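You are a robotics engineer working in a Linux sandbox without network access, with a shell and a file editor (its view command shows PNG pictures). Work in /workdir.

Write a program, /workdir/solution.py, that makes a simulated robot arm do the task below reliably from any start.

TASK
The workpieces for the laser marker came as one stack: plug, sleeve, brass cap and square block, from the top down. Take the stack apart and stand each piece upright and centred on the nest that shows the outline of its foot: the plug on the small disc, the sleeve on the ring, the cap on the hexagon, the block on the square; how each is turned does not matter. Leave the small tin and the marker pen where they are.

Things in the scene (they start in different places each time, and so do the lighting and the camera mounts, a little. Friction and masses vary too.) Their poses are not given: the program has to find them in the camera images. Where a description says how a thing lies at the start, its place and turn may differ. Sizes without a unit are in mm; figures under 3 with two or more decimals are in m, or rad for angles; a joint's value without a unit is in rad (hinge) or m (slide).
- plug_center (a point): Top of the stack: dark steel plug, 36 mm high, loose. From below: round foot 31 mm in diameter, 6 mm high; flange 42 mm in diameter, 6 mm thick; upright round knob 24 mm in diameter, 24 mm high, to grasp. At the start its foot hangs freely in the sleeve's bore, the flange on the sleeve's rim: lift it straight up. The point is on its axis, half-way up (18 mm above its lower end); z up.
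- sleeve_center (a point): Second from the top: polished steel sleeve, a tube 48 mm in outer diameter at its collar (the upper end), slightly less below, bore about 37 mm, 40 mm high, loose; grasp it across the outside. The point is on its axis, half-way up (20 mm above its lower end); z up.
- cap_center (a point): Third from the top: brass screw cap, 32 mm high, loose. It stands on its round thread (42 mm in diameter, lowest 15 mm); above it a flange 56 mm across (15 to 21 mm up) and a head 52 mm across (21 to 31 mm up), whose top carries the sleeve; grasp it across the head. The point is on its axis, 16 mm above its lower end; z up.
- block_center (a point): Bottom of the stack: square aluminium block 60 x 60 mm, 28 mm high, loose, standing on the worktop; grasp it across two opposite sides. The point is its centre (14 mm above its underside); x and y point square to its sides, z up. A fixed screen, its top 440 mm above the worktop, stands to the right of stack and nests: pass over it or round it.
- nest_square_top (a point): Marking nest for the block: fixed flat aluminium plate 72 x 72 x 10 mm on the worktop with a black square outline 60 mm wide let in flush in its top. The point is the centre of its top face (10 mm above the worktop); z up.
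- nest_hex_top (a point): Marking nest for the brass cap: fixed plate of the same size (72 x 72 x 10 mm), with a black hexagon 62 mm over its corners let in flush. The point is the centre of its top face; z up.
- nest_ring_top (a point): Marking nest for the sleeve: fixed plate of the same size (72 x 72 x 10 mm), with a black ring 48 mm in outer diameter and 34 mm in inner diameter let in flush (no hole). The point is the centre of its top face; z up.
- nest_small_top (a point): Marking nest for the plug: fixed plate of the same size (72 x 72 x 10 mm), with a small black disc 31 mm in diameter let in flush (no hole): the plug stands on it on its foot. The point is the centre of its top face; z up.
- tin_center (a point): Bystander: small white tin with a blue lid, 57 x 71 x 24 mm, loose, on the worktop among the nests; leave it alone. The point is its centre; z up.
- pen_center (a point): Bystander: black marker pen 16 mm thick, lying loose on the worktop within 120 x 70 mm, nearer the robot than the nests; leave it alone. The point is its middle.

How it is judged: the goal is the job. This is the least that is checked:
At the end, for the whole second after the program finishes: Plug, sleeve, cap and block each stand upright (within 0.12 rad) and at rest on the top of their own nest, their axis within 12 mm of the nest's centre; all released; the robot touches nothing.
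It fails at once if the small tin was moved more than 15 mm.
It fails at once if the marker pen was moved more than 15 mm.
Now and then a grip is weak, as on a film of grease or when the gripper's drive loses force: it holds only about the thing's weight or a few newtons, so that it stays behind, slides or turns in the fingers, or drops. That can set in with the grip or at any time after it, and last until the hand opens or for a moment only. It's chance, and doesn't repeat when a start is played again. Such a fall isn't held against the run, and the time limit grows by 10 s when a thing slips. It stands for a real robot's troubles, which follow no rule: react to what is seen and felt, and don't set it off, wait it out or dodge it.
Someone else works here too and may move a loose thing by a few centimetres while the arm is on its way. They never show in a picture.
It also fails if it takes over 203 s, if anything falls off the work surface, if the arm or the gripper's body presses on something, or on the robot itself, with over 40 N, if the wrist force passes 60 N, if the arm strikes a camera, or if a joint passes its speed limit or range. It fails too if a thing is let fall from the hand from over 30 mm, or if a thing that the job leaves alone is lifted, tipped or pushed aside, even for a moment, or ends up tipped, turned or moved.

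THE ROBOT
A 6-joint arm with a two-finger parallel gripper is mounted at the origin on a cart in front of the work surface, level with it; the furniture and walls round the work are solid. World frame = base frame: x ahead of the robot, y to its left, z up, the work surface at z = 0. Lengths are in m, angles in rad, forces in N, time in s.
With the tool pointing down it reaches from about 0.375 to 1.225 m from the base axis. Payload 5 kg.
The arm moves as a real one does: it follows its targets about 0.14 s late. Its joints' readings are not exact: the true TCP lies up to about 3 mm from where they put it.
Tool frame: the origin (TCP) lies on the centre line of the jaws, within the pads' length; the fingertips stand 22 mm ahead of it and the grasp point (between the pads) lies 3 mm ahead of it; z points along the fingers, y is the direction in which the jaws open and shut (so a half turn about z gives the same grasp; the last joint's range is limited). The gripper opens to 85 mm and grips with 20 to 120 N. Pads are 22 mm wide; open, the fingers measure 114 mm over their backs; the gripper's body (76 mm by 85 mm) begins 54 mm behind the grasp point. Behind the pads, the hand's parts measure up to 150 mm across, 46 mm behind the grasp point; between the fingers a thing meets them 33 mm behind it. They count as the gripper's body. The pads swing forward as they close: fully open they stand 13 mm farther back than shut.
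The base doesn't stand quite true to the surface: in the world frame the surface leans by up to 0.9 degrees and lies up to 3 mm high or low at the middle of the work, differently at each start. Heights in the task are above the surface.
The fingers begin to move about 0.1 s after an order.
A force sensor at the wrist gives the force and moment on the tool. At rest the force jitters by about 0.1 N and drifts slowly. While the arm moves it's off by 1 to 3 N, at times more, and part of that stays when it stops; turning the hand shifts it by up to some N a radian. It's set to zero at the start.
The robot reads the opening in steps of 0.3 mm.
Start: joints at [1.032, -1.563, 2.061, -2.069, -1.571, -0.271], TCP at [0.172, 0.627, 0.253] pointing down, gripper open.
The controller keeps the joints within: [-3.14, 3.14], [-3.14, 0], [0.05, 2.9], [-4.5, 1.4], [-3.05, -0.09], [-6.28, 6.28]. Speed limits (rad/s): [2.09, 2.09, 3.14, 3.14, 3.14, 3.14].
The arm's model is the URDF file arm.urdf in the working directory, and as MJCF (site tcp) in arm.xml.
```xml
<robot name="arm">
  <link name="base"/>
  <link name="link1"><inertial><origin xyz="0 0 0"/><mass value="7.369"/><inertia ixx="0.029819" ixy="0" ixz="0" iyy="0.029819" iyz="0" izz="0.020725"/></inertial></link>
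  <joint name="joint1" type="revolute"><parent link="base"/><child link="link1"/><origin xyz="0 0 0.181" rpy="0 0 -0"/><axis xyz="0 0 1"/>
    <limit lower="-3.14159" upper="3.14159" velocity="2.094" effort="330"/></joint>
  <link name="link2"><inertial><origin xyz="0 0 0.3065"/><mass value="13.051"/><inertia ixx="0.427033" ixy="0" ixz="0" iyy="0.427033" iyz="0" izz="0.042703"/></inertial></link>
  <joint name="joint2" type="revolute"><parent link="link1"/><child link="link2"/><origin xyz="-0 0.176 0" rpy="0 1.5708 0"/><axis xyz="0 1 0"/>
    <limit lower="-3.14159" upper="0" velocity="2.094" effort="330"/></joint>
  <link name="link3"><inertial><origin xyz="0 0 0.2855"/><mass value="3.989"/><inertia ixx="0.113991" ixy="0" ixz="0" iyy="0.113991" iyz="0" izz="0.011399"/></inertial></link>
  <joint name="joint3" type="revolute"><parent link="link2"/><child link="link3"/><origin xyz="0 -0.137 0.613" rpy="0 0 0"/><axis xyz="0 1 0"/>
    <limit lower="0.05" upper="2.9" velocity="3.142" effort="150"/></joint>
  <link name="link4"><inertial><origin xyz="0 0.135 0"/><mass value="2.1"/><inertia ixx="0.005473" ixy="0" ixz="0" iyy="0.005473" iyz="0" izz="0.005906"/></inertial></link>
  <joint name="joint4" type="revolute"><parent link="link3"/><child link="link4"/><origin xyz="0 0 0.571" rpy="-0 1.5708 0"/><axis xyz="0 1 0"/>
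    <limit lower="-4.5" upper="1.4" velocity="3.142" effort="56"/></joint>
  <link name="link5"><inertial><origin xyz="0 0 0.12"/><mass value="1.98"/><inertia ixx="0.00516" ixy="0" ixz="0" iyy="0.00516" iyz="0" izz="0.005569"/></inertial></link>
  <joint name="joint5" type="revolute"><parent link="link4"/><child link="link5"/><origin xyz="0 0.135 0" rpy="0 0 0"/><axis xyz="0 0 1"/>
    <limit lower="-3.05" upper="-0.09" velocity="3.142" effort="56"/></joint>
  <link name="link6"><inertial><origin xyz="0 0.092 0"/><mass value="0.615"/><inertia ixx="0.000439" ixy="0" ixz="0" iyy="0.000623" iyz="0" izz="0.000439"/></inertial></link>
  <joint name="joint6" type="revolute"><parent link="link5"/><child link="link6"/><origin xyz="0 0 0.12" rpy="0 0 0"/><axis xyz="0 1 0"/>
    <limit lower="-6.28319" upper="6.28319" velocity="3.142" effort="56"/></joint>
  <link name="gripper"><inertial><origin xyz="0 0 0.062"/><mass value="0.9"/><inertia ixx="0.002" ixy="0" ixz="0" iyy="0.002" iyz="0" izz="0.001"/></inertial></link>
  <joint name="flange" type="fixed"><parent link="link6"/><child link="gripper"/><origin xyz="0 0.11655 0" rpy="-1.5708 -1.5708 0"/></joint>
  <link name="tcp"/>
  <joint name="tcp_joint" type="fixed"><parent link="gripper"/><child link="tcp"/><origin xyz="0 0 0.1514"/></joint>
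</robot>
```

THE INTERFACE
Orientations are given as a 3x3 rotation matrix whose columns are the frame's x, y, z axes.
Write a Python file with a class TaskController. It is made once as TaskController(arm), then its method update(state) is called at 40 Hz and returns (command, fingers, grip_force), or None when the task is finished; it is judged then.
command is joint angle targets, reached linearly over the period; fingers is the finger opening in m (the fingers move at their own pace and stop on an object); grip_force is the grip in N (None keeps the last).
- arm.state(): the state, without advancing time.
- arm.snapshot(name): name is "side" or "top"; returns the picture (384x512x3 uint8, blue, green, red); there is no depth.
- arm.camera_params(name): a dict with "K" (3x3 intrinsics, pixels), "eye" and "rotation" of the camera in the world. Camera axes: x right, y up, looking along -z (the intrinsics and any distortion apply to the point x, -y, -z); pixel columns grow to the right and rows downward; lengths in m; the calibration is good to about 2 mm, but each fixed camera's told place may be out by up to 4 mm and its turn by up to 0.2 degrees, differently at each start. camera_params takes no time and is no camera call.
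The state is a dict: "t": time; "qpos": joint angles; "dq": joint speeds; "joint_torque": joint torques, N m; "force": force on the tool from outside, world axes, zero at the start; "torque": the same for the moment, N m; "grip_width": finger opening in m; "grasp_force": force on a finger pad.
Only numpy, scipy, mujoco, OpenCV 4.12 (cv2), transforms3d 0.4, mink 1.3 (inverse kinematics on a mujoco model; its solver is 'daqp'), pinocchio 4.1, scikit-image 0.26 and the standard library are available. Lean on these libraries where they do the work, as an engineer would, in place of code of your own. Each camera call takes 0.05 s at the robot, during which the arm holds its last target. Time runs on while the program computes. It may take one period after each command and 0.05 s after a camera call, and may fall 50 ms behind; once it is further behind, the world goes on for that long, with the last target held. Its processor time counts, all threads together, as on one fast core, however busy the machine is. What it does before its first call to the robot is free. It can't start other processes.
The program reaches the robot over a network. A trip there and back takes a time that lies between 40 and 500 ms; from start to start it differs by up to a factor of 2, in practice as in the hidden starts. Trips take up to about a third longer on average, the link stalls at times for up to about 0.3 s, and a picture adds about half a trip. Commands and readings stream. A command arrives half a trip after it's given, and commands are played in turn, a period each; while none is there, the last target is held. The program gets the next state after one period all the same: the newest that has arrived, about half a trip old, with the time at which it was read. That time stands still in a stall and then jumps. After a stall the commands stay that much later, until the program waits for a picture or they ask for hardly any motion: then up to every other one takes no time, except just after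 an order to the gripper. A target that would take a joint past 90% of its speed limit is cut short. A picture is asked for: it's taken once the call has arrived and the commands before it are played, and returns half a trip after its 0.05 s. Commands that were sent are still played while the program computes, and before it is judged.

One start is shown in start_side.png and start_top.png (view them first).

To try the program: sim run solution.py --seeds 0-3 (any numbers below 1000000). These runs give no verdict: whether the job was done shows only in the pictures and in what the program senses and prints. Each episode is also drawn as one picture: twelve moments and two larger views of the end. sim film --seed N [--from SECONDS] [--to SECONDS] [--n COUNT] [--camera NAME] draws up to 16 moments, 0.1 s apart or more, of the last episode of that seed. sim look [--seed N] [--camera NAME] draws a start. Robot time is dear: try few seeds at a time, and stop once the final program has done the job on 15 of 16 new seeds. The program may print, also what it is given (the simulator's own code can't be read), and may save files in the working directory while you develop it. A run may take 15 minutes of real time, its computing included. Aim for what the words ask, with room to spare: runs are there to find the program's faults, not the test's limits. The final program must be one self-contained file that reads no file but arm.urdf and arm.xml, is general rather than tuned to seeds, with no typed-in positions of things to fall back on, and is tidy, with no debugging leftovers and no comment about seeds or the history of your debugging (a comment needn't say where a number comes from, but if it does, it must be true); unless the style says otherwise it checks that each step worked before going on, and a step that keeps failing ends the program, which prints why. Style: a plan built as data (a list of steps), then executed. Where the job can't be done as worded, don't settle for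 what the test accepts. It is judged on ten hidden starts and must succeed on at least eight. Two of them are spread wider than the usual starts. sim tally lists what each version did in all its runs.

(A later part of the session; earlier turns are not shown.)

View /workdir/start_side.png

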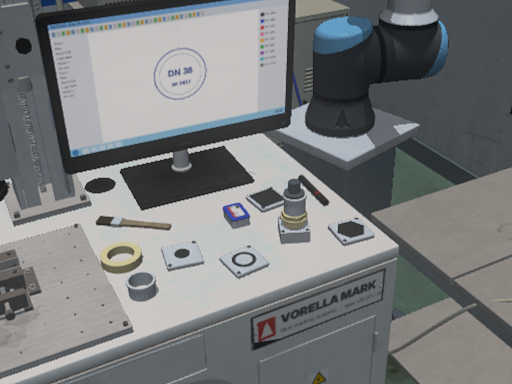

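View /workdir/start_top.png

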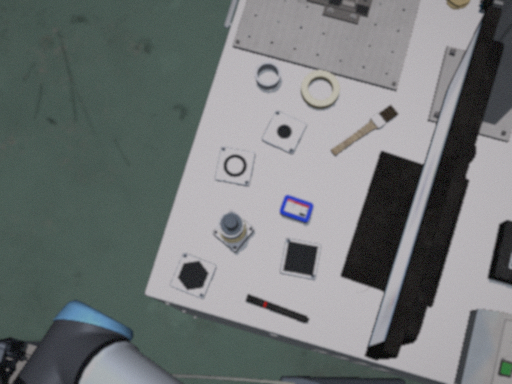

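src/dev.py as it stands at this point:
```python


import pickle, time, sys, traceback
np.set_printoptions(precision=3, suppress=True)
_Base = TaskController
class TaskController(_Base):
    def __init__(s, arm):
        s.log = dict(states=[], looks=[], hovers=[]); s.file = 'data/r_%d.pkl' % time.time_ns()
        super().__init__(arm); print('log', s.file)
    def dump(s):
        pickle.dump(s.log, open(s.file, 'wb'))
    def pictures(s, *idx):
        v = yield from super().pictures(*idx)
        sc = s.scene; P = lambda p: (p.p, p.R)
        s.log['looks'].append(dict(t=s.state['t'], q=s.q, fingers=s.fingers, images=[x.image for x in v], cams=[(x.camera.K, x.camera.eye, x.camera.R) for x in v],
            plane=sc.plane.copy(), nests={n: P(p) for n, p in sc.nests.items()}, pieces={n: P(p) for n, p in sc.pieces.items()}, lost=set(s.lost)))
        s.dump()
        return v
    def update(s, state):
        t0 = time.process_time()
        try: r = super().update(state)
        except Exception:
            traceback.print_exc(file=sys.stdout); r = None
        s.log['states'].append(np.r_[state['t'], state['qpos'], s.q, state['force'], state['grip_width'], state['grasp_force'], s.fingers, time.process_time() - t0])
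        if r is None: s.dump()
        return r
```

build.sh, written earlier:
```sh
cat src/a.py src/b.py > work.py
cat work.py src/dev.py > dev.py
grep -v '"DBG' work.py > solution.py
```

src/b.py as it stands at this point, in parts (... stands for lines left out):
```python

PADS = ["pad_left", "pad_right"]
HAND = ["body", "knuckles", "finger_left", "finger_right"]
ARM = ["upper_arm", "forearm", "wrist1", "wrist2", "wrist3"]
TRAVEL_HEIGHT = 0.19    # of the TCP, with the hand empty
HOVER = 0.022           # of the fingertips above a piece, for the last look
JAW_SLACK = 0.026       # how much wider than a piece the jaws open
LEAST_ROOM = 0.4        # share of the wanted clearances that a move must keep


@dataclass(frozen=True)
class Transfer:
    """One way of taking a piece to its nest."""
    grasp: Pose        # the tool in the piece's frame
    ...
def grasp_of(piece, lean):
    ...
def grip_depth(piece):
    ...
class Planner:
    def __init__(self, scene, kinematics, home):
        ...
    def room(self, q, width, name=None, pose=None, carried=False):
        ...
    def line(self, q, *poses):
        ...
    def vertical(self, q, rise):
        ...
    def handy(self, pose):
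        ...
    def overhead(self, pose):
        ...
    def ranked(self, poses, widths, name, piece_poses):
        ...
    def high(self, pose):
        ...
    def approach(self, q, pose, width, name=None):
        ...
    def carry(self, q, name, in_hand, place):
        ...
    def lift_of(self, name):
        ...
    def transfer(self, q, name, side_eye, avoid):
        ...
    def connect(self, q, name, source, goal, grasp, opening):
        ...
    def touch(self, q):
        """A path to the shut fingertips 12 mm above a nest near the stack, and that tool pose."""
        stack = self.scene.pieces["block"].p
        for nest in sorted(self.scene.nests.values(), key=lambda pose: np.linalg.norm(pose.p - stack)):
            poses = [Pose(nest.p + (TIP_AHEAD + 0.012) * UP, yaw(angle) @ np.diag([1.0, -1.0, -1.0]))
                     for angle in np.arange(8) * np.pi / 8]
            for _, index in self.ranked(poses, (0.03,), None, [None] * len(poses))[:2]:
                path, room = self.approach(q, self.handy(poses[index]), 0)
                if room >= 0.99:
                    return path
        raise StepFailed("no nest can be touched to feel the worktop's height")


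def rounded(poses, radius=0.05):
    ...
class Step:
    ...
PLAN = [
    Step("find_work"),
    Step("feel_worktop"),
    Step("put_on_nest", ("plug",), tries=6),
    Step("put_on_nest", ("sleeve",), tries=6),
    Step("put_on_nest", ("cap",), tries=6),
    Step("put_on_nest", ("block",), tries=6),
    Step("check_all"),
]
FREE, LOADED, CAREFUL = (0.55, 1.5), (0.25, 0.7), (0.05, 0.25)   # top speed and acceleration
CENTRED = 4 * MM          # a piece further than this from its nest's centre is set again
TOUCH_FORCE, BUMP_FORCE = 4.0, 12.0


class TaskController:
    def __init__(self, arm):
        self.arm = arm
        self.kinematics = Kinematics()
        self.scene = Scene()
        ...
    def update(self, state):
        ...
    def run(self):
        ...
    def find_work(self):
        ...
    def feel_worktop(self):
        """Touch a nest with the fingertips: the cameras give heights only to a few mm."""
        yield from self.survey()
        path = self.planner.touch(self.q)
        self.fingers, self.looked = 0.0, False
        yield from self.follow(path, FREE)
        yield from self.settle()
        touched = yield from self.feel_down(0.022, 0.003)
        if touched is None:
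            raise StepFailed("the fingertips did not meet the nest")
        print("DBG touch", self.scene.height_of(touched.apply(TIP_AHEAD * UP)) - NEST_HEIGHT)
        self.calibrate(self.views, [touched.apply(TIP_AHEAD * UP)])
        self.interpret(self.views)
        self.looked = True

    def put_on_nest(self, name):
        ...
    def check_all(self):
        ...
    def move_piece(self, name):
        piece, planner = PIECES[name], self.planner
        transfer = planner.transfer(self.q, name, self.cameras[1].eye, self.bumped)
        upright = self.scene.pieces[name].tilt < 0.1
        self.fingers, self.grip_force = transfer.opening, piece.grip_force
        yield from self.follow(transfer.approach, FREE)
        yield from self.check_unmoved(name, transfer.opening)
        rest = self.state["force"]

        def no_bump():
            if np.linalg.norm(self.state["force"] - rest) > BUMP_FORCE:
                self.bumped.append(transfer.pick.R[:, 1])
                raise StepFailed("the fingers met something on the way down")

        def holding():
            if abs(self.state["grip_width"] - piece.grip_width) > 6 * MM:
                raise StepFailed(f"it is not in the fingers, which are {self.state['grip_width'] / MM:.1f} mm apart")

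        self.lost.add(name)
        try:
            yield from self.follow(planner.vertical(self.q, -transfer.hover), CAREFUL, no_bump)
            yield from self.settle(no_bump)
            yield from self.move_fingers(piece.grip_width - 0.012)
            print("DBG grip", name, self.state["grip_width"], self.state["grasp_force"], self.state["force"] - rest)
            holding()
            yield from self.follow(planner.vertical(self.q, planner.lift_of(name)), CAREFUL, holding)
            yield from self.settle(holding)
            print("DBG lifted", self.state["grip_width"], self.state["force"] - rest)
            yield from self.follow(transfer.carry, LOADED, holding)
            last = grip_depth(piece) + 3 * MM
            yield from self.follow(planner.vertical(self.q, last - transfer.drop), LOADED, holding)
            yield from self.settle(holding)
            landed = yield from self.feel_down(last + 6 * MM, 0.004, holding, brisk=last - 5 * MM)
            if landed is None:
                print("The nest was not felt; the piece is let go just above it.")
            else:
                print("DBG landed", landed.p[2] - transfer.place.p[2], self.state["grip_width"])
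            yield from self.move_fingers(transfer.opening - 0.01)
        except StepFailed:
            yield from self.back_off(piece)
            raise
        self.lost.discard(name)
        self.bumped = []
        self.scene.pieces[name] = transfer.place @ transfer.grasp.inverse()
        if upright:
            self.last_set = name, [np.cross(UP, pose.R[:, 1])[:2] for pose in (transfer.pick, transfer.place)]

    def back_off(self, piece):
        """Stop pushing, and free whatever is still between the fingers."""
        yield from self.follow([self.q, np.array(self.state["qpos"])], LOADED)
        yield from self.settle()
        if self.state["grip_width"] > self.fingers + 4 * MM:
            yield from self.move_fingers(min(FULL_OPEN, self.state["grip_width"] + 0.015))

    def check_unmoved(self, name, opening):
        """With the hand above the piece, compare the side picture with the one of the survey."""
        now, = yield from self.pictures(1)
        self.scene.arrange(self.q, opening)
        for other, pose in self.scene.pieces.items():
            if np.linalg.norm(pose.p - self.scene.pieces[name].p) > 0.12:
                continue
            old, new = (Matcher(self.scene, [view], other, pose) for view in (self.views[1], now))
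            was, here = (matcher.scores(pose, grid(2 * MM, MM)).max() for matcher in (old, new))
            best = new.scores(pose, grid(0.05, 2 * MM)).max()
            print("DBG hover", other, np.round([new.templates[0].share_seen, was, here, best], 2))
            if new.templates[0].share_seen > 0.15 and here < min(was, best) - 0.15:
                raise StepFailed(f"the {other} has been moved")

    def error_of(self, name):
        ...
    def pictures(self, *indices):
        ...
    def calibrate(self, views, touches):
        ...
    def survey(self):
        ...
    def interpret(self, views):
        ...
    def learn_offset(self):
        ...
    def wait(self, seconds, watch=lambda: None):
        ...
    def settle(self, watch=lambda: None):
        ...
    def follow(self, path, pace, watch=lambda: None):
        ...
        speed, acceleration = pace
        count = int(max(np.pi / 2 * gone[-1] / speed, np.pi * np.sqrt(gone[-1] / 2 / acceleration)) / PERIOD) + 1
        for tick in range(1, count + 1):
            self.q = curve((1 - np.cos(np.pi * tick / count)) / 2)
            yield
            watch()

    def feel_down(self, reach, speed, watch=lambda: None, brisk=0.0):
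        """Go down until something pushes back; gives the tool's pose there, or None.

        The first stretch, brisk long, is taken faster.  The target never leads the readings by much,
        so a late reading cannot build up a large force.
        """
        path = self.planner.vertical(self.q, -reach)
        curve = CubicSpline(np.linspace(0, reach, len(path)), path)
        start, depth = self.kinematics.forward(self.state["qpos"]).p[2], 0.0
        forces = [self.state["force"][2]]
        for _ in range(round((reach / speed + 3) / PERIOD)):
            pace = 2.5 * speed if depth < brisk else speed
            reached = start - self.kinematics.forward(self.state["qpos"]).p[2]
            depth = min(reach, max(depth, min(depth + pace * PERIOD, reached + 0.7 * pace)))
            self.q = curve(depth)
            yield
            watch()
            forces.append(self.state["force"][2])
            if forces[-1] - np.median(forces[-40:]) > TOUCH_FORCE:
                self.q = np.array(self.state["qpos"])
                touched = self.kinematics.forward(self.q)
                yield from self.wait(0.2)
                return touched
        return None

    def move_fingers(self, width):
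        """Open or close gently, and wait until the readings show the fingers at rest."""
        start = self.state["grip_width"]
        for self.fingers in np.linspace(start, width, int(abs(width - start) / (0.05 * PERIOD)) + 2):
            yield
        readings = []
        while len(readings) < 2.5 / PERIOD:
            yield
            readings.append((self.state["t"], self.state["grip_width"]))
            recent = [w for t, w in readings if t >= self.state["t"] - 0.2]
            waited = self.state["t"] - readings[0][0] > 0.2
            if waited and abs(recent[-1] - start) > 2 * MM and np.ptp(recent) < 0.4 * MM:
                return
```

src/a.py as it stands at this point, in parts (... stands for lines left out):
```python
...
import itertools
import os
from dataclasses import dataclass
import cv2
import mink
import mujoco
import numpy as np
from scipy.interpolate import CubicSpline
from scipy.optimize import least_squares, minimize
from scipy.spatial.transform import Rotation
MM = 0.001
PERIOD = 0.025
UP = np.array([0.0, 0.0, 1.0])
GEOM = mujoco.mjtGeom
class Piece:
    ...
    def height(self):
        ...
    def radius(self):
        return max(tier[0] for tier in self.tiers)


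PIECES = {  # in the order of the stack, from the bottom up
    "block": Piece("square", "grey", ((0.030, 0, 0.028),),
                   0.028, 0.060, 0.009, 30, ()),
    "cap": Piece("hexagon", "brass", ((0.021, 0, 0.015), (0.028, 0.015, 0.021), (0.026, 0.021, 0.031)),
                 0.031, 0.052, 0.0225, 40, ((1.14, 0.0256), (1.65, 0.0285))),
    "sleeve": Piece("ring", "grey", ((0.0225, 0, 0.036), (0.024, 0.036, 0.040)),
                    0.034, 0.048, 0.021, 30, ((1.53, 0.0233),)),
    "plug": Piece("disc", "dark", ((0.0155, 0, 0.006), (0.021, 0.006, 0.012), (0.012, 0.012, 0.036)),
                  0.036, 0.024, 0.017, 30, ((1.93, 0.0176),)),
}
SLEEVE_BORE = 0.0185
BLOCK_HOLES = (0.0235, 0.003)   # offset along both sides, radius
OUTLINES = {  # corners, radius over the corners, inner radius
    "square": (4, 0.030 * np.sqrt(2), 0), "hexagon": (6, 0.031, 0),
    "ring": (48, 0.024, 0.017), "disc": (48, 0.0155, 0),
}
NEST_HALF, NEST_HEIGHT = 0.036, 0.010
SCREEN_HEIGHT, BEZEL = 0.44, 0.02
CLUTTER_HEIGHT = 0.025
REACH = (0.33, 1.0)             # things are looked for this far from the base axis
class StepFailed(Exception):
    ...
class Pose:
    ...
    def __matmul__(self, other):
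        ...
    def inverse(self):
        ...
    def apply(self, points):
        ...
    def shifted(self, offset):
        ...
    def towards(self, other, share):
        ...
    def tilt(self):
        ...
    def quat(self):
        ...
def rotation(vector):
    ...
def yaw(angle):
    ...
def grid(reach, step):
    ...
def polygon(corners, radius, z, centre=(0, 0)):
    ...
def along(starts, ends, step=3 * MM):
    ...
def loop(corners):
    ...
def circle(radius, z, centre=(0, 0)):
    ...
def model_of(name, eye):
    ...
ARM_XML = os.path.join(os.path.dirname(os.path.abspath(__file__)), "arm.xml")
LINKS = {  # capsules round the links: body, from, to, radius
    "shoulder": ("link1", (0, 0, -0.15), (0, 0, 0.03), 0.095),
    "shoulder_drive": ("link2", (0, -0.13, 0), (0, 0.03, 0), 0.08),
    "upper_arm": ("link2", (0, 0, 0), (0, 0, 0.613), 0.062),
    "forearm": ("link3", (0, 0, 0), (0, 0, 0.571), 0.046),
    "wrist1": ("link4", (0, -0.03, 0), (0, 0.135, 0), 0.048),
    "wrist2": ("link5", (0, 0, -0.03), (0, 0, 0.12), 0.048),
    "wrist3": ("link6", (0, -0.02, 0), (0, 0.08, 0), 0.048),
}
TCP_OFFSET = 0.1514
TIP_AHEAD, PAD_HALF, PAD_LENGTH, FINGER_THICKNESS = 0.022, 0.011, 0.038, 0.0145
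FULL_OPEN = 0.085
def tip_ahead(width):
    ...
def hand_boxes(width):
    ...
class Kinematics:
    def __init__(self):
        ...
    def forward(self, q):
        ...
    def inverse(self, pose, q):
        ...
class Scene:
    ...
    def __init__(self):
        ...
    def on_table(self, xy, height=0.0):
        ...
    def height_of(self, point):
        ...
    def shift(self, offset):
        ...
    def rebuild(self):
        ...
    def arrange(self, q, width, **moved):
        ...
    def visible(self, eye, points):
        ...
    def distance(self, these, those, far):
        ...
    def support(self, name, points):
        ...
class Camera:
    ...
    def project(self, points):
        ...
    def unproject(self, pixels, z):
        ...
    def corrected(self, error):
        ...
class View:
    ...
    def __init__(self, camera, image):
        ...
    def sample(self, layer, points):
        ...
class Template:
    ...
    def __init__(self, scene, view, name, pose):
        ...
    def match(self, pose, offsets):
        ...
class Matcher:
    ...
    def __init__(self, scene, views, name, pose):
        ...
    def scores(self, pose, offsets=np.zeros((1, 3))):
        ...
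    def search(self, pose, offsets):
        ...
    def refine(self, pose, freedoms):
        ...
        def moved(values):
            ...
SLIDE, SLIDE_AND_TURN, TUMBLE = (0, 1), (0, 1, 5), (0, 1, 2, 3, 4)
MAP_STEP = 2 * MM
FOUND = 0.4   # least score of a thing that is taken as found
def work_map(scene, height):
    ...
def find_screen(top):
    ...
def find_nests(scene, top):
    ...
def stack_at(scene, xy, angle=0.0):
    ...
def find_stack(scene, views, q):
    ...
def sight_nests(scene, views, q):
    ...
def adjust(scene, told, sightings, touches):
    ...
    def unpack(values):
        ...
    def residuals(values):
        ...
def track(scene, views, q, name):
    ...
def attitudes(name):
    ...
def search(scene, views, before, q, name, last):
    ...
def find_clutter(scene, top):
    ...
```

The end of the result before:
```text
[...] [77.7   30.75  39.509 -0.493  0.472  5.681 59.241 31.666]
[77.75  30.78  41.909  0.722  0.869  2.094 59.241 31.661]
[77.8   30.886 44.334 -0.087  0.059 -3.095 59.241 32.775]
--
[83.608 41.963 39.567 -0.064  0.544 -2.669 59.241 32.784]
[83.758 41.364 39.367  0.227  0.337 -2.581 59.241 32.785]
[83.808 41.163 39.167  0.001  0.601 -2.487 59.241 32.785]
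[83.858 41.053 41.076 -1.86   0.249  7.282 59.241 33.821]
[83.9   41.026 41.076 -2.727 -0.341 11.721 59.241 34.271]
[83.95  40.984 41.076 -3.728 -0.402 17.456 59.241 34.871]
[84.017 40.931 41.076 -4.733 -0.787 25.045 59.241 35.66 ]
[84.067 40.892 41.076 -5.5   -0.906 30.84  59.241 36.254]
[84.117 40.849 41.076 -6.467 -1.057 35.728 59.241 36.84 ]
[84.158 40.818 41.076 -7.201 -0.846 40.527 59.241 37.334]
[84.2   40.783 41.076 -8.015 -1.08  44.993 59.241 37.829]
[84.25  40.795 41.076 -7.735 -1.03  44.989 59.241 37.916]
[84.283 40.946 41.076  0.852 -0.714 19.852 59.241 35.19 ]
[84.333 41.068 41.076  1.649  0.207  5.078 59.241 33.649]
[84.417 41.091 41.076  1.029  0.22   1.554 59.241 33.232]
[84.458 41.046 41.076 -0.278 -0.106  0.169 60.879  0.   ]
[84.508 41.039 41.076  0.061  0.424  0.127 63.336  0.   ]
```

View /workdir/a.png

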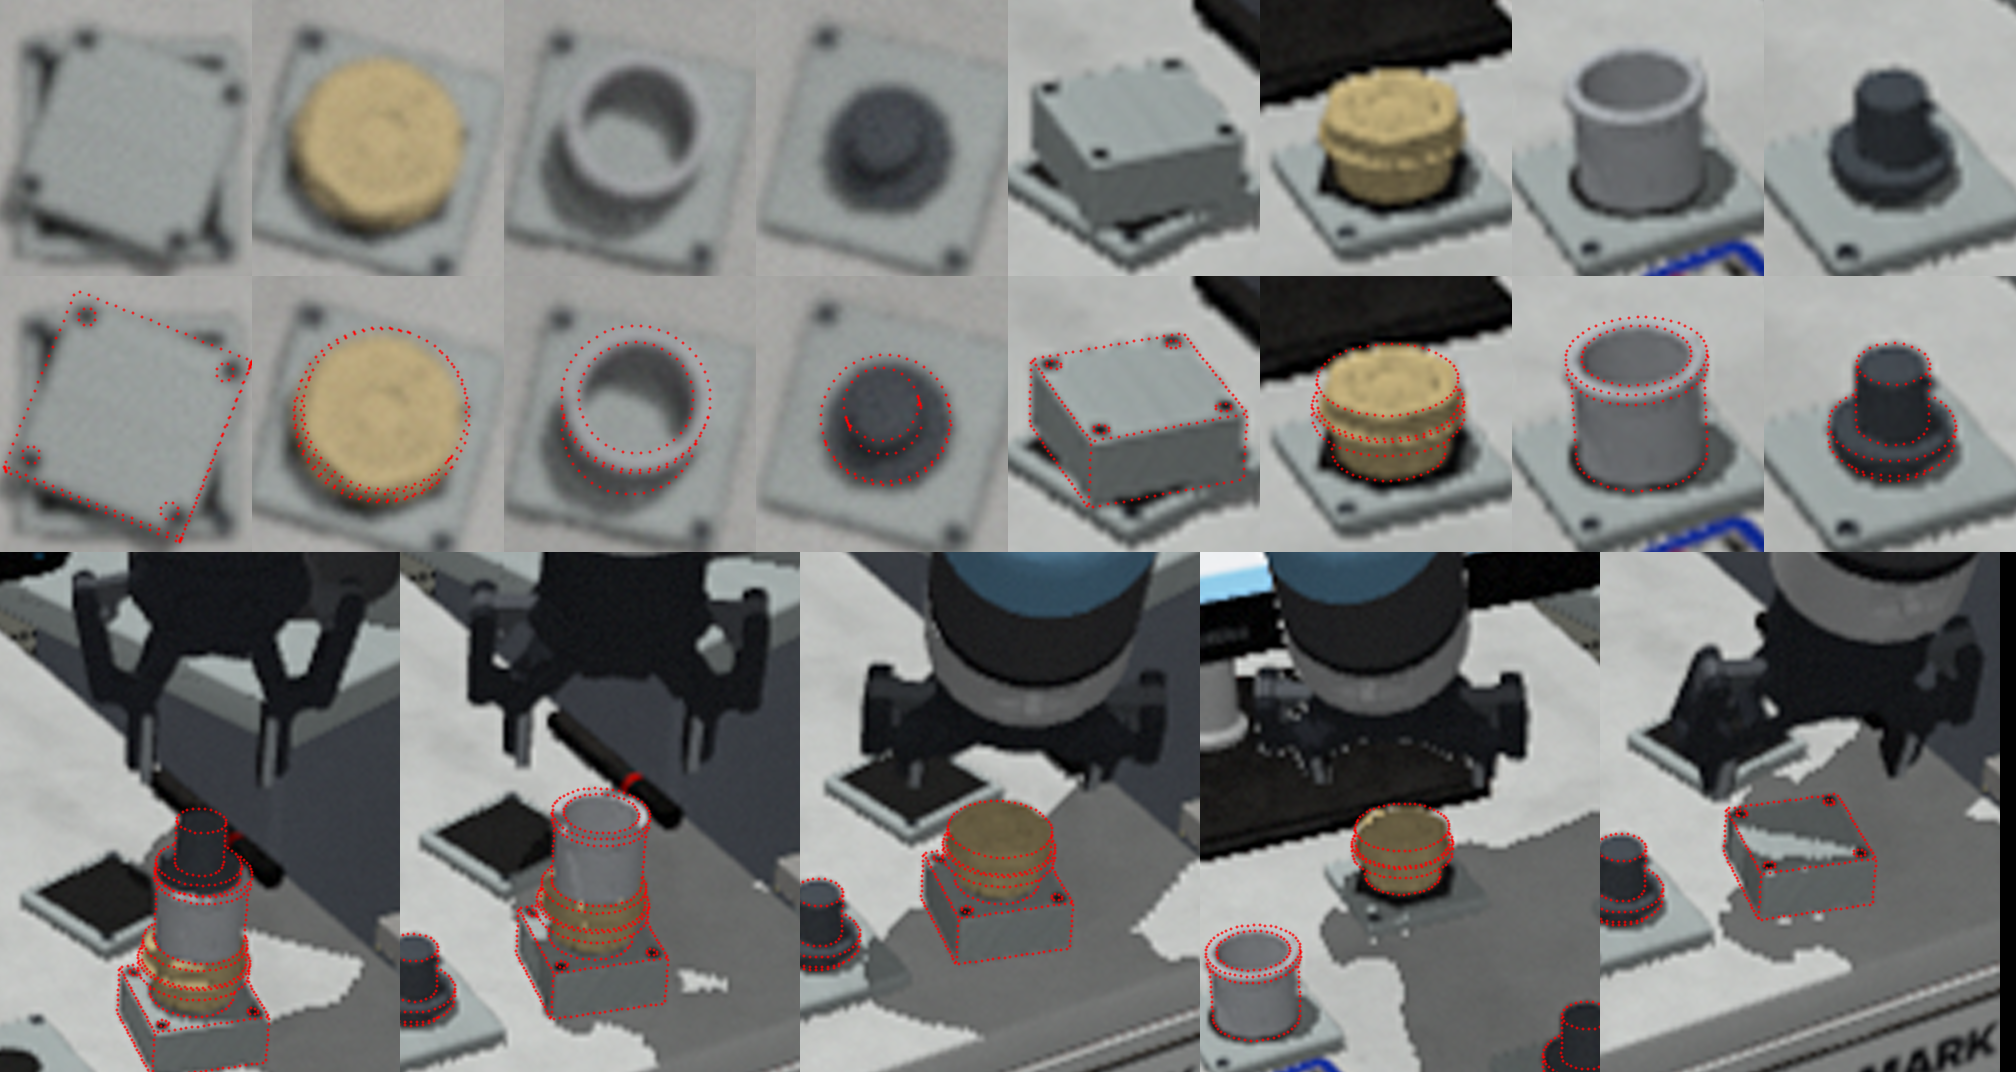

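```bash
cd /workdir; python - <<'E'
s=open('src/b.py').read()
a=s.index("    def feel_down"); b=s.index("    def move_fingers")
s=s[:a]+'''    def feel_down(self, expected, beyond, watch=lambda: None):
        """Go down until something pushes back; gives the tool's pose there, or None.

        Contact is stiff and readings are late, so the force is bounded by how far the target may lead
        the readings: a little on the way, and less still from the depth at which contact is expected.
        """
        reach = expected + beyond
        path = self.planner.vertical(self.q, -reach)
        curve = CubicSpline(np.linspace(0, reach, len(path)), path)
        start, depth = self.kinematics.forward(self.q).p[2], 0.0
        forces = [self.state["force"][2]]
        for _ in range(round(30 / PERIOD)):
            reached = start - self.kinematics.forward(self.state["qpos"]).p[2]
            if reached > reach - 0.1 * MM:
                break
            lead = np.clip(expected - reached, *FEEL_LEAD)
            depth = max(depth, min(reach, depth + FEEL_SPEED * PERIOD, reached + lead))
            self.q = curve(depth)
            yield
            watch()
            forces.append(self.state["force"][2])
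            if forces[-1] - np.median(forces[-60:]) > TOUCH_FORCE:
                self.q = np.array(self.state["qpos"])
                touched = self.kinematics.forward(self.q)
                yield from self.wait(0.2)
                return touched
        return None

'''+s[b:]
s=s.replace("TOUCH_FORCE, BUMP_FORCE = 4.0, 12.0","TOUCH_FORCE, BUMP_FORCE = 4.0, 12.0\nFEEL_SPEED, FEEL_LEAD = 0.004, (0.8 * MM, 1.4 * MM)")
s=s.replace("self.feel_down(0.022, 0.003)","self.feel_down(TOUCH_START - 4 * MM, 0.014)")
s=s.replace("(TIP_AHEAD + 0.012)","(TIP_AHEAD + TOUCH_START)").replace("LEAST_ROOM = 0.4 ","TOUCH_START = 0.010     # of the fingertips above the nest that is touched\nLEAST_ROOM = 0.4 ")
s=s.replace('"""A path to the shut fingertips 12 mm above a nest near the stack, and that tool pose."""','"""A path that brings the shut fingertips just above a nest at a safe distance from the stack."""')
s=s.replace("key=lambda pose: np.linalg.norm(pose.p - stack))","key=lambda pose: abs(np.linalg.norm(pose.p - stack) - 0.2))")
s=s.replace("last = grip_depth(piece) + 3 * MM","last = grip_depth(piece) + MM")
s=s.replace("self.feel_down(last + 6 * MM, 0.004, holding, brisk=last - 5 * MM)","self.feel_down(last - MM, 7 * MM, holding)")
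s=s.replace('''            if abs(self.state["grip_width"] - piece.grip_width) > 6 * MM:
                raise StepFailed(f"it is not in the fingers, which are {self.state['grip_width'] / MM:.1f} mm apart")
''','''            if self.state["grip_width"] < piece.grip_width - 8 * MM:
                raise StepFailed("it has slipped out of the fingers")
''')
a=s.index("        self.lost.add(name)"); b=s.index("        self.lost.discard(name)")
s=s[:a]+'''        self.lost.add(name)
        yield from self.follow(planner.vertical(self.q, -transfer.hover), CAREFUL, no_bump)
        yield from self.settle(no_bump)
        yield from self.move_fingers(piece.grip_width - 0.012)
        width = self.state["grip_width"]
        print("DBG grip", name, width, self.state["grasp_force"], self.state["force"] - rest)
        if abs(width - piece.grip_width) > 7 * MM:
            yield from self.move_fingers(transfer.opening)
            raise StepFailed(f"the fingers closed to {width / MM:.0f} mm, which is not its width")
        yield from self.follow(planner.vertical(self.q, planner.lift_of(name)), CAREFUL, holding)
        yield from self.settle(holding)
        print("DBG lifted", self.state["grip_width"], self.state["force"] - rest)
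        yield from self.follow(transfer.carry, LOADED, holding)
        last = grip_depth(piece) + MM
        yield from self.follow(planner.vertical(self.q, last - transfer.drop), LOADED, holding)
        yield from self.settle(holding)
        landed = yield from self.feel_down(last - MM, 7 * MM, holding)
        print("DBG landed", landed and landed.p[2] - transfer.place.p[2], self.state["grip_width"])
        yield from self.move_fingers(transfer.opening - 0.01)
        if landed is None:
            raise StepFailed("the nest was not felt under it")
'''+s[b:]
a=s.index("    def back_off"); b=s.index("    def check_unmoved")
s=s[:a]+s[b:]
s=s.replace('''                self.bumped.append(transfer.pick.R[:, 1])
''','''                self.q = np.array(self.state["qpos"])
                self.bumped.append(transfer.pick.R[:, 1])
''')
s=s.replace("CENTRED = 4 * MM ","CENTRED = 5 * MM ")
open('src/b.py','w').write(s)
s=open('src/a.py').read()
s=s.replace("0.031, 0.052, 0.0225","0.031, 0.051, 0.0225").replace("0.034, 0.048, 0.021","0.034, 0.047, 0.021")
open('src/a.py','w').write(s)
E
sh build.sh; sim run dev.py --seeds 2-5
```

```text
seed 2: ran (88.41 s, 3.39 s of it while the program computed)
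  peaks (forces smoothed over 0.04 s; joint_speed as a share of its limit): {'wrist_N': 37.74, 'joint_speed': 0.68}
  printed:
    log data/r_1799217730782129491.pkl
    DBG seen block [577.2 318.   -1.5] 0.0 0.47
    DBG seen cap [578.9 317.8  26.5] 0.0 0.27
    DBG seen sleeve [577.4 313.6  57.5] 0.0 0.42
    DBG seen plug [578.8 315.8  91.5] 0.0 0.52
    DBG touch 0.0028961751518580357
    DBG seen block [577.4 318.5   1.1] 0.0 0.47
    DBG seen cap [579.3 318.5  29.1] 0.0 0.27
    DBG seen sleeve [577.6 314.   60.1] 0.0 0.42
    DBG seen plug [579.1 316.4  94.1] 0.0 0.52
    DBG plan plug lean 0 room 1.0
    DBG hover block [0.64 0.49 0.49 0.49]
    DBG hover cap [0.48 0.38 0.38 0.37]
    DBG hover sleeve [0.35 0.46 0.41 0.4 ]
    DBG hover plug [0.5  0.48 0.49 0.49]
    DBG grip plug 0.022659000000000002 29.4651622697711 [-0.137  0.348  1.238]
    DBG lifted 0.022659000000000002 [ 0.135  0.609 -0.888]
    DBG landed 0.00044578059651514956 0.022659000000000002
    DBG seen block [577.2 318.6   1.1] 0.0 0.47
    DBG seen cap [580.1 318.5  29.1] 0.0 0.28
    DBG seen sleeve [579.6 315.6  60.1] 0.0 0.51
    DBG seen plug [386.3 363.   11. ] 0.0 0.52
    DBG offset plug [ 3.5 -2.5] [-2.6  2.6  0. ] [0.707 0.707] [0.707 0.707]
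    29.3 s: the plug is seen 4.3 mm from its nest's centre.
    DBG plan sleeve lean 0.28 room 1.0
    DBG hover block [0.63 0.49 0.49 0.49]
    DBG hover cap [0.47 0.38 0.35 0.35]
    DBG hover sleeve [0.53 0.45 0.49 0.49]
    DBG grip sleeve 0.046137000000000004 30.254172894583462 [-0.326 -0.441  2.852]
    DBG lifted 0.046137000000000004 [-0.077 -0.479 -0.898]
    DBG landed -0.0007002613337993013 0.046137000000000004
    DBG seen block [574.8 321.3   1.1] 0.0 0.48
    DBG seen cap [577.6 321.6  29.1] 0.0 0.4
    DBG seen sleeve [484.2 215.4  10.3] 0.0 0.46
    DBG seen plug [383.6 365.7  11. ] 0.0 0.52
    DBG offset sleeve [-0.4  0.3] [ 0.2 -0.2  0. ] [0.707 0.707] [0.707 0.707]
    51.0 s: the sleeve is seen 0.5 mm from its nest's centre.
    DBG plan cap lean 0.28 room 1.0
    DBG hover block [0.63 0.49 0.49 0.49]
    DBG hover cap [0.53 0.41 0.41 0.41]
    DBG grip cap 0.048867 39.95870590209961 [-0.985  0.231  7.863]
    DBG lifted 0.048594000000000005 [ 0.068  0.036 -2.605]
    DBG landed -0.00046789919211170233 0.048594000000000005
    DBG seen block [574.8 320.8   1.1] 0.0 0.48
    DBG seen cap [382.3 256.4  10.4] 0.0 0.44
    DBG seen sleeve [484.3 215.1  10.3] 0.0 0.46
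    DBG seen plug [383.7 365.6  11. ] 0.0 0.52
    DBG offset cap [0.8 0.1] [-0.1  0.1  0. ] [0.707 0.707] [0.707 0.707]
    68.6 s: the cap is seen 0.8 mm from its nest's centre.
    DBG plan block lean 0 room 1.0
    DBG hover block [0.77 0.51 0.47 0.47]
    DBG grip block 0.059514000000000004 31.68919265270233 [-0.425 -1.12   5.069]
    DBG lifted 0.058968000000000007 [ 0.08  -0.373 -3.005]
    DBG landed 0.006604675068283494 0.058968000000000007
    DBG seen block [655.6 232.2  10.7] 0.0 0.36
    DBG seen cap [382.2 256.5  10.4] 0.0 0.44
    DBG seen sleeve [484.2 215.2  10.3] 0.0 0.46
    DBG seen plug [383.5 365.7  11. ] 0.0 0.52
    DBG offset block [-0.7  2.4] [-1.8 -2.1  0. ] [0.942 0.335] [0.966 0.259]
    86.6 s: the block is seen 2.5 mm from its nest's centre.
    Done after 86.6 s.
seed 3: ran (93.78 s, 4.38 s of it while the program computed)
  peaks (forces smoothed over 0.04 s; joint_speed as a share of its limit): {'wrist_N': 22.66, 'joint_speed': 0.68}
  printed:
    log data/r_1799217730782107400.pkl
    DBG seen block [669.5 207.1   1.1] 0.0 0.46
    DBG seen cap [671.1 206.6  29.1] 0.0 0.29
    DBG seen sleeve [667.4 202.3  60.1] 0.0 0.43
    DBG seen plug [668.5 206.4  94.1] 0.0 0.49
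    DBG touch -0.0008122600807856442
    DBG seen block [669.3 206.7   0.3] 0.0 0.46
    DBG seen cap [671.  206.3  28.3] 0.0 0.29
    DBG seen sleeve [668.4 206.4  59.3] 0.0 0.42
    DBG seen plug [668.5 206.   93.3] 0.0 0.49
    DBG plan plug lean 0.65 room 1.0
    DBG hover block [0.63 0.49 0.25 0.25]
    DBG hover cap [0.47 0.36 0.18 0.27]
    DBG hover sleeve [0.35 0.44 0.49 0.51]
    DBG hover plug [0.5  0.51 0.44 0.45]
    DBG grip plug 0.022659000000000002 29.351513598812744 [ 0.103 -0.059  1.075]
    DBG lifted 0.022659000000000002 [ 0.464  0.035 -0.772]
    DBG landed -0.0021817163772203663 0.022659000000000002
    DBG seen block [669.2 206.5   0.3] 0.0 0.46
    DBG seen cap [671.  206.5  28.3] 0.0 0.29
    DBG seen sleeve [669.  206.5  59.3] 0.0 0.51
    DBG seen plug [402.2 157.4   8.2] 0.0 0.53
    DBG offset plug [3.1 0.8] [-2.   0.8  0. ] [0.383 0.924] [0.383 0.924]
    33.0 s: the plug is seen 3.2 mm from its nest's centre.
    DBG plan sleeve lean 0.28 room 1.0
    DBG hover block [0.63 0.49 0.29 0.29]
    DBG hover cap [0.47 0.35 0.17 0.28]
    DBG hover sleeve [0.53 0.51 0.25 0.25]
    DBG grip sleeve 0.045864 30.14090965501964 [-0.196 -0.025  3.421]
    DBG lifted 0.045864 [ 0.009  0.09  -1.095]
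    DBG landed -0.001198029521278593 0.045864
    DBG seen block [667.2 207.3   0.3] 0.0 0.46
    DBG seen cap [668.9 206.6  28.3] 0.0 0.4
    DBG seen sleeve [508.9 217.8   9.1] 0.0 0.51
    DBG seen plug [400.2 158.3   8.2] 0.0 0.54
    DBG offset sleeve [-0.5  1. ] [ 0.4 -0.2  0. ] [0.383 0.924] [0.383 0.924]
    54.4 s: the sleeve is seen 1.2 mm from its nest's centre.
    DBG plan cap lean 0 room 0.9566148135196614
    DBG hover block [0.63 0.49 0.25 0.23]
    DBG hover cap [0.53 0.4  0.26 0.26]
    DBG grip cap 0.049686 40.25576591491699 [-1.647 -0.036  5.807]
    DBG lifted 0.049686 [-0.035  0.15  -2.485]
    DBG landed -0.0002979689094149071 0.049686
    DBG seen block [667.5 206.5   0.3] 0.0 0.45
    DBG seen cap [537.7 323.3   9.4] 0.0 0.43
    DBG seen sleeve [509.4 217.7   9.1] 0.0 0.51
    DBG seen plug [400.6 158.1   8.2] 0.0 0.54
    DBG offset cap [0.9 1.9] [-0.1 -0.1  0. ] [0.383 0.924] [0.259 0.966]
    70.7 s: the cap is seen 2.2 mm from its nest's centre.
    DBG plan block lean 0.15 room 1.0
    DBG hover block [0.71 0.56 0.28 0.26]
    DBG grip block 0.059514000000000004 31.245685815811157 [-0.947  0.253  6.238]
    DBG lifted 0.058968000000000007 [-0.213 -0.147 -3.215]
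    DBG landed 0.0025941864042912308 0.058968000000000007
    DBG seen block [415.9 396.    8.5] 0.0 0.33
    DBG seen cap [537.7 323.1   9.4] 0.0 0.43
    DBG seen sleeve [509.3 217.6   9.1] 0.0 0.51
    DBG seen plug [400.4 158.    8.2] 0.0 0.54
    DBG offset block [-1.8  1. ] [0.8 1.7 0. ] [-0.102  0.995] [-0.131  0.991]
    92.0 s: the block is seen 2.1 mm from its nest's centre.
    Done after 92.0 s.
seed 4: ran (92.83 s, 4.78 s of it while the program computed)
  peaks (forces smoothed over 0.04 s; joint_speed as a share of its limit): {'wrist_N': 22.44, 'joint_speed': 0.68}
  printed:
    log data/r_1799217730913501839.pkl
    DBG seen block [647.7 216.5  -1.7] 0.0 0.5
    DBG seen cap [647.3 213.   26.3] 0.0 0.29
    DBG seen sleeve [647.9 215.5  57.3] 0.0 0.53
    DBG seen plug [650.  216.8  91.3] 0.0 0.53
    DBG touch 0.004649091147365307
    DBG seen block [648.5 218.3   2.8] 0.0 0.5
    DBG seen cap [648.3 214.6  30.8] 0.0 0.29
    DBG seen sleeve [648.8 217.4  61.8] 0.0 0.53
    DBG seen plug [650.8 218.7  95.8] 0.0 0.51
    DBG plan plug lean 0.15 room 1.0
    DBG hover block [0.64 0.51 0.39 0.38]
    DBG hover cap [0.49 0.39 0.29 0.29]
    DBG hover sleeve [0.35 0.57 0.54 0.54]
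    DBG hover plug [0.5  0.5  0.46 0.48]
    DBG grip plug 0.022659000000000002 29.44261037686374 [-0.374  0.053  1.152]
    DBG lifted 0.022659000000000002 [-0.312 -0.325 -1.313]
    DBG landed -0.000232000638367362 0.022659000000000002
    DBG seen block [648.5 218.3   2.8] 0.0 0.5
    DBG seen cap [648.  214.9  30.8] 0.0 0.28
    DBG seen sleeve [649.5 218.5  61.8] 0.0 0.5
    DBG seen plug [361.9 326.8  15.4] 0.0 0.5
    DBG offset plug [2.9 0.6] [-1.  1.  0.] [0.707 0.707] [0.707 0.707]
    30.3 s: the plug is seen 3.0 mm from its nest's centre.
    DBG plan sleeve lean 0 room 1.0
    DBG hover block [0.64 0.51 0.43 0.42]
    DBG hover cap [0.49 0.39 0.33 0.32]
    DBG hover sleeve [0.53 0.52 0.36 0.37]
    DBG grip sleeve 0.046137000000000004 30.158727012458257 [-0.86  -0.088  3.545]
    DBG lifted 0.046137000000000004 [-0.093 -0.198 -0.769]
    DBG landed 7.809405584299767e-06 0.046137000000000004
    DBG seen block [647.4 219.1   2.8] 0.0 0.49
    DBG seen cap [648.7 217.4  30.8] 0.0 0.22
    DBG seen sleeve [613.4 331.4  13.3] 0.0 0.49
    DBG seen plug [361.  327.4  15.4] 0.0 0.51
    DBG offset sleeve [0.3 1.3] [ 0.2 -0.2  0. ] [0.707 0.707] [0.707 0.707]
    51.8 s: the sleeve is seen 1.3 mm from its nest's centre.
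    DBG plan cap lean 0.15 room 1.0
    DBG hover block [0.64 0.51 0.38 0.37]
    DBG hover cap [0.54 0.37 0.31 0.31]
    DBG grip cap 0.049413000000000006 40.20575523376465 [-1.347 -0.011  6.995]
    DBG lifted 0.049413000000000006 [ 0.08   0.158 -1.824]
    DBG landed -8.755492624253763e-05 0.049413000000000006
    DBG seen block [647.9 218.7   2.8] 0.0 0.45
    DBG seen cap [485.9 292.7  14.3] 0.0 0.25
    DBG seen sleeve [613.7 331.1  13.3] 0.0 0.49
    DBG seen plug [361.1 327.5  15.4] 0.0 0.51
    DBG offset cap [2.4 2.3] [-0.1 -0.1  0. ] [0.707 0.707] [0.609 0.793]
    69.3 s: the cap is seen 3.4 mm from its nest's centre.
    DBG plan block lean 0.52 room 1.0
    DBG hover block [0.68 0.49 0.45 0.46]
    DBG hover sleeve [0.53 0.57 0.59 0.57]
    DBG grip block 0.059241 32.60385274887085 [0.046 0.722 3.413]
    DBG lifted 0.059241 [-0.373  0.374 -2.862]
    DBG landed -0.00014927571200906709 0.059241
    DBG seen block [504.4 165.7  14. ] 0.0 0.32
    DBG seen cap [485.8 292.6  14.3] 0.0 0.25
    DBG seen sleeve [613.5 330.9  13.3] 0.0 0.49
    DBG seen plug [360.7 327.1  15.4] 0.0 0.51
    DBG offset block [0.7 0.4] [-0.2 -0.2  0. ] [0.933 0.359] [0.793 0.609]
    91.0 s: the block is seen 0.8 mm from its nest's centre.
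    Done after 91.0 s.
seed 5: ran (120.3 s, 4.59 s of it while the program computed)
  peaks (forces smoothed over 0.04 s; joint_speed as a share of its limit): {'wrist_N': 32.32, 'joint_speed': 0.68}
  printed:
    log data/r_1799217730840574530.pkl
    DBG seen block [676.7 245.6  -1.1] 0.0 0.52
    DBG seen cap [676.1 244.9  26.9] 0.0 0.22
    DBG seen sleeve [675.7 244.7  57.9] 0.0 0.49
    DBG seen plug [677.3 244.9  91.9] 0.0 0.49
    DBG touch 0.00012943162299705255
    DBG seen block [676.7 245.6  -1. ] 0.0 0.52
    DBG seen cap [676.3 245.   27. ] 0.0 0.22
    DBG seen sleeve [675.6 244.9  58. ] 0.0 0.49
    DBG seen plug [677.2 245.1  92. ] 0.0 0.49
    DBG plan plug lean 0.15 room 1.0
    DBG hover block [0.62 0.56 0.4  0.38]
    DBG hover cap [0.48 0.32 0.32 0.38]
    DBG hover sleeve [0.35 0.48 0.36 0.41]
    DBG hover plug [0.51 0.45 0.42 0.41]
    DBG grip plug 0.022659000000000002 29.573276613664348 [-0.296  0.097  0.916]
    DBG lifted 0.022659000000000002 [ 0.128  0.122 -1.223]
    DBG landed -0.00018981825101934552 0.022659000000000002
    DBG seen block [676.6 245.6  -1. ] 0.0 0.52
    DBG seen cap [675.9 244.7  27. ] 0.0 0.21
    DBG seen sleeve [676.4 244.9  58. ] 0.0 0.51
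    DBG seen plug [554.9 247.    9.6] 0.0 0.61
    DBG offset plug [ 1.7 -0. ] [-0.7  0.7  0. ] [0.707 0.707] [0.707 0.707]
    33.9 s: the plug is seen 1.7 mm from its nest's centre.
    DBG plan sleeve lean 0 room 1.0
    DBG hover block [0.62 0.56 0.49 0.49]
    DBG hover cap [0.48 0.32 0.27 0.32]
    DBG hover sleeve [0.53 0.52 0.48 0.48]
    DBG grip sleeve 0.046137000000000004 30.250643198378384 [-0.281  0.09   3.021]
    DBG lifted 0.046137000000000004 [ 0.263  0.193 -0.763]
    DBG landed -0.0011479818107771322 0.046137000000000004
    DBG seen block [676.  246.5  -1. ] 0.0 0.52
    DBG seen cap [676.3 246.4  27. ] 0.0 0.29
    DBG seen sleeve [454.7 326.3  11. ] 0.0 0.49
    DBG seen plug [554.  247.8   9.6] 0.0 0.62
    DBG offset sleeve [0.3 1.9] [ 0.4 -0.4  0. ] [0.707 0.707] [0.707 0.707]
    57.3 s: the sleeve is seen 1.9 mm from its nest's centre.
    DBG plan cap lean 0.52 room 1.0
    DBG hover block [0.62 0.57 0.56 0.54]
    DBG hover cap [0.53 0.41 0.36 0.35]
    DBG grip cap 0.04914 40.52399754524231 [-0.54   0.668  5.669]
    DBG lifted 0.04914 [ 0.455 -0.001 -2.62 ]
    DBG landed 0.0021794765596437338 0.046683
    DBG seen block [676.5 246.1  -1. ] 0.0 0.48
    DBG seen cap [544.7 122.8   8.1] 0.0 0.3
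    DBG seen sleeve [455.  325.9  11. ] 0.0 0.49
    DBG seen plug [554.4 247.4   9.6] 0.0 0.61
    DBG offset cap [-5.2 -6.6] [-0.2  0.2  0. ] [0.707 0.707] [0.707 0.707]
    75.1 s: the cap is seen 8.4 mm from its nest's centre.
    75.1 s, put_on_nest cap: it does not stand centred on its nest
    DBG plan cap lean 0.52 room 1.0
    DBG hover cap [0.54 0.38 0.28 0.27]
    DBG grip cap 0.04914 40.02742052078247 [-1.201  0.952  8.64 ]
    DBG lifted 0.04914 [-0.075 -0.063 -2.818]
    DBG landed 0.0005799873013311585 0.04914
    DBG seen block [676.3 246.3  -1. ] 0.0 0.48
    DBG seen cap [552.7 132.    8.1] 0.0 0.29
    DBG seen sleeve [454.7 326.2  11. ] 0.0 0.49
    DBG seen plug [554.1 247.6   9.6] 0.0 0.61
    DBG offset cap [3.  2.3] [-0.1  0.1  0. ] [0.707 0.707] [0.707 0.707]
    92.7 s: the cap is seen 3.8 mm from its nest's centre.
    DBG plan block lean 0.4 room 1.0
    DBG hover block [0.79 0.51 0.5  0.49]
    DBG grip block 0.059241 32.400569915771484 [0.097 0.697 3.488]
    DBG lifted 0.059241 [-0.359 -0.019 -2.932]
    DBG landed -0.0018643554249310884 0.059241
    DBG seen block [393.  218.7   9.9] 0.0 0.38
    DBG seen cap [552.6 132.1   8.1] 0.0 0.29
    DBG seen sleeve [454.6 326.2  11. ] 0.0 0.49
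    DBG seen plug [554.1 247.8   9.6] 0.0 0.62
    DBG offset block [2.6 2. ] [-1.  -0.9  0. ] [0.538 0.843] [0.383 0.924]
    118.5 s: the block is seen 3.3 mm from its nest's centre.
    Done after 118.5 s.
seed 2 drawn, picture: /workdir/pics/film_11_2.png
seed 3 drawn, picture: /workdir/pics/film_11_3.png
seed 4 drawn, picture: /workdir/pics/film_11_4.png
seed 5 drawn, picture: /workdir/pics/film_11_5.png
4 run
```

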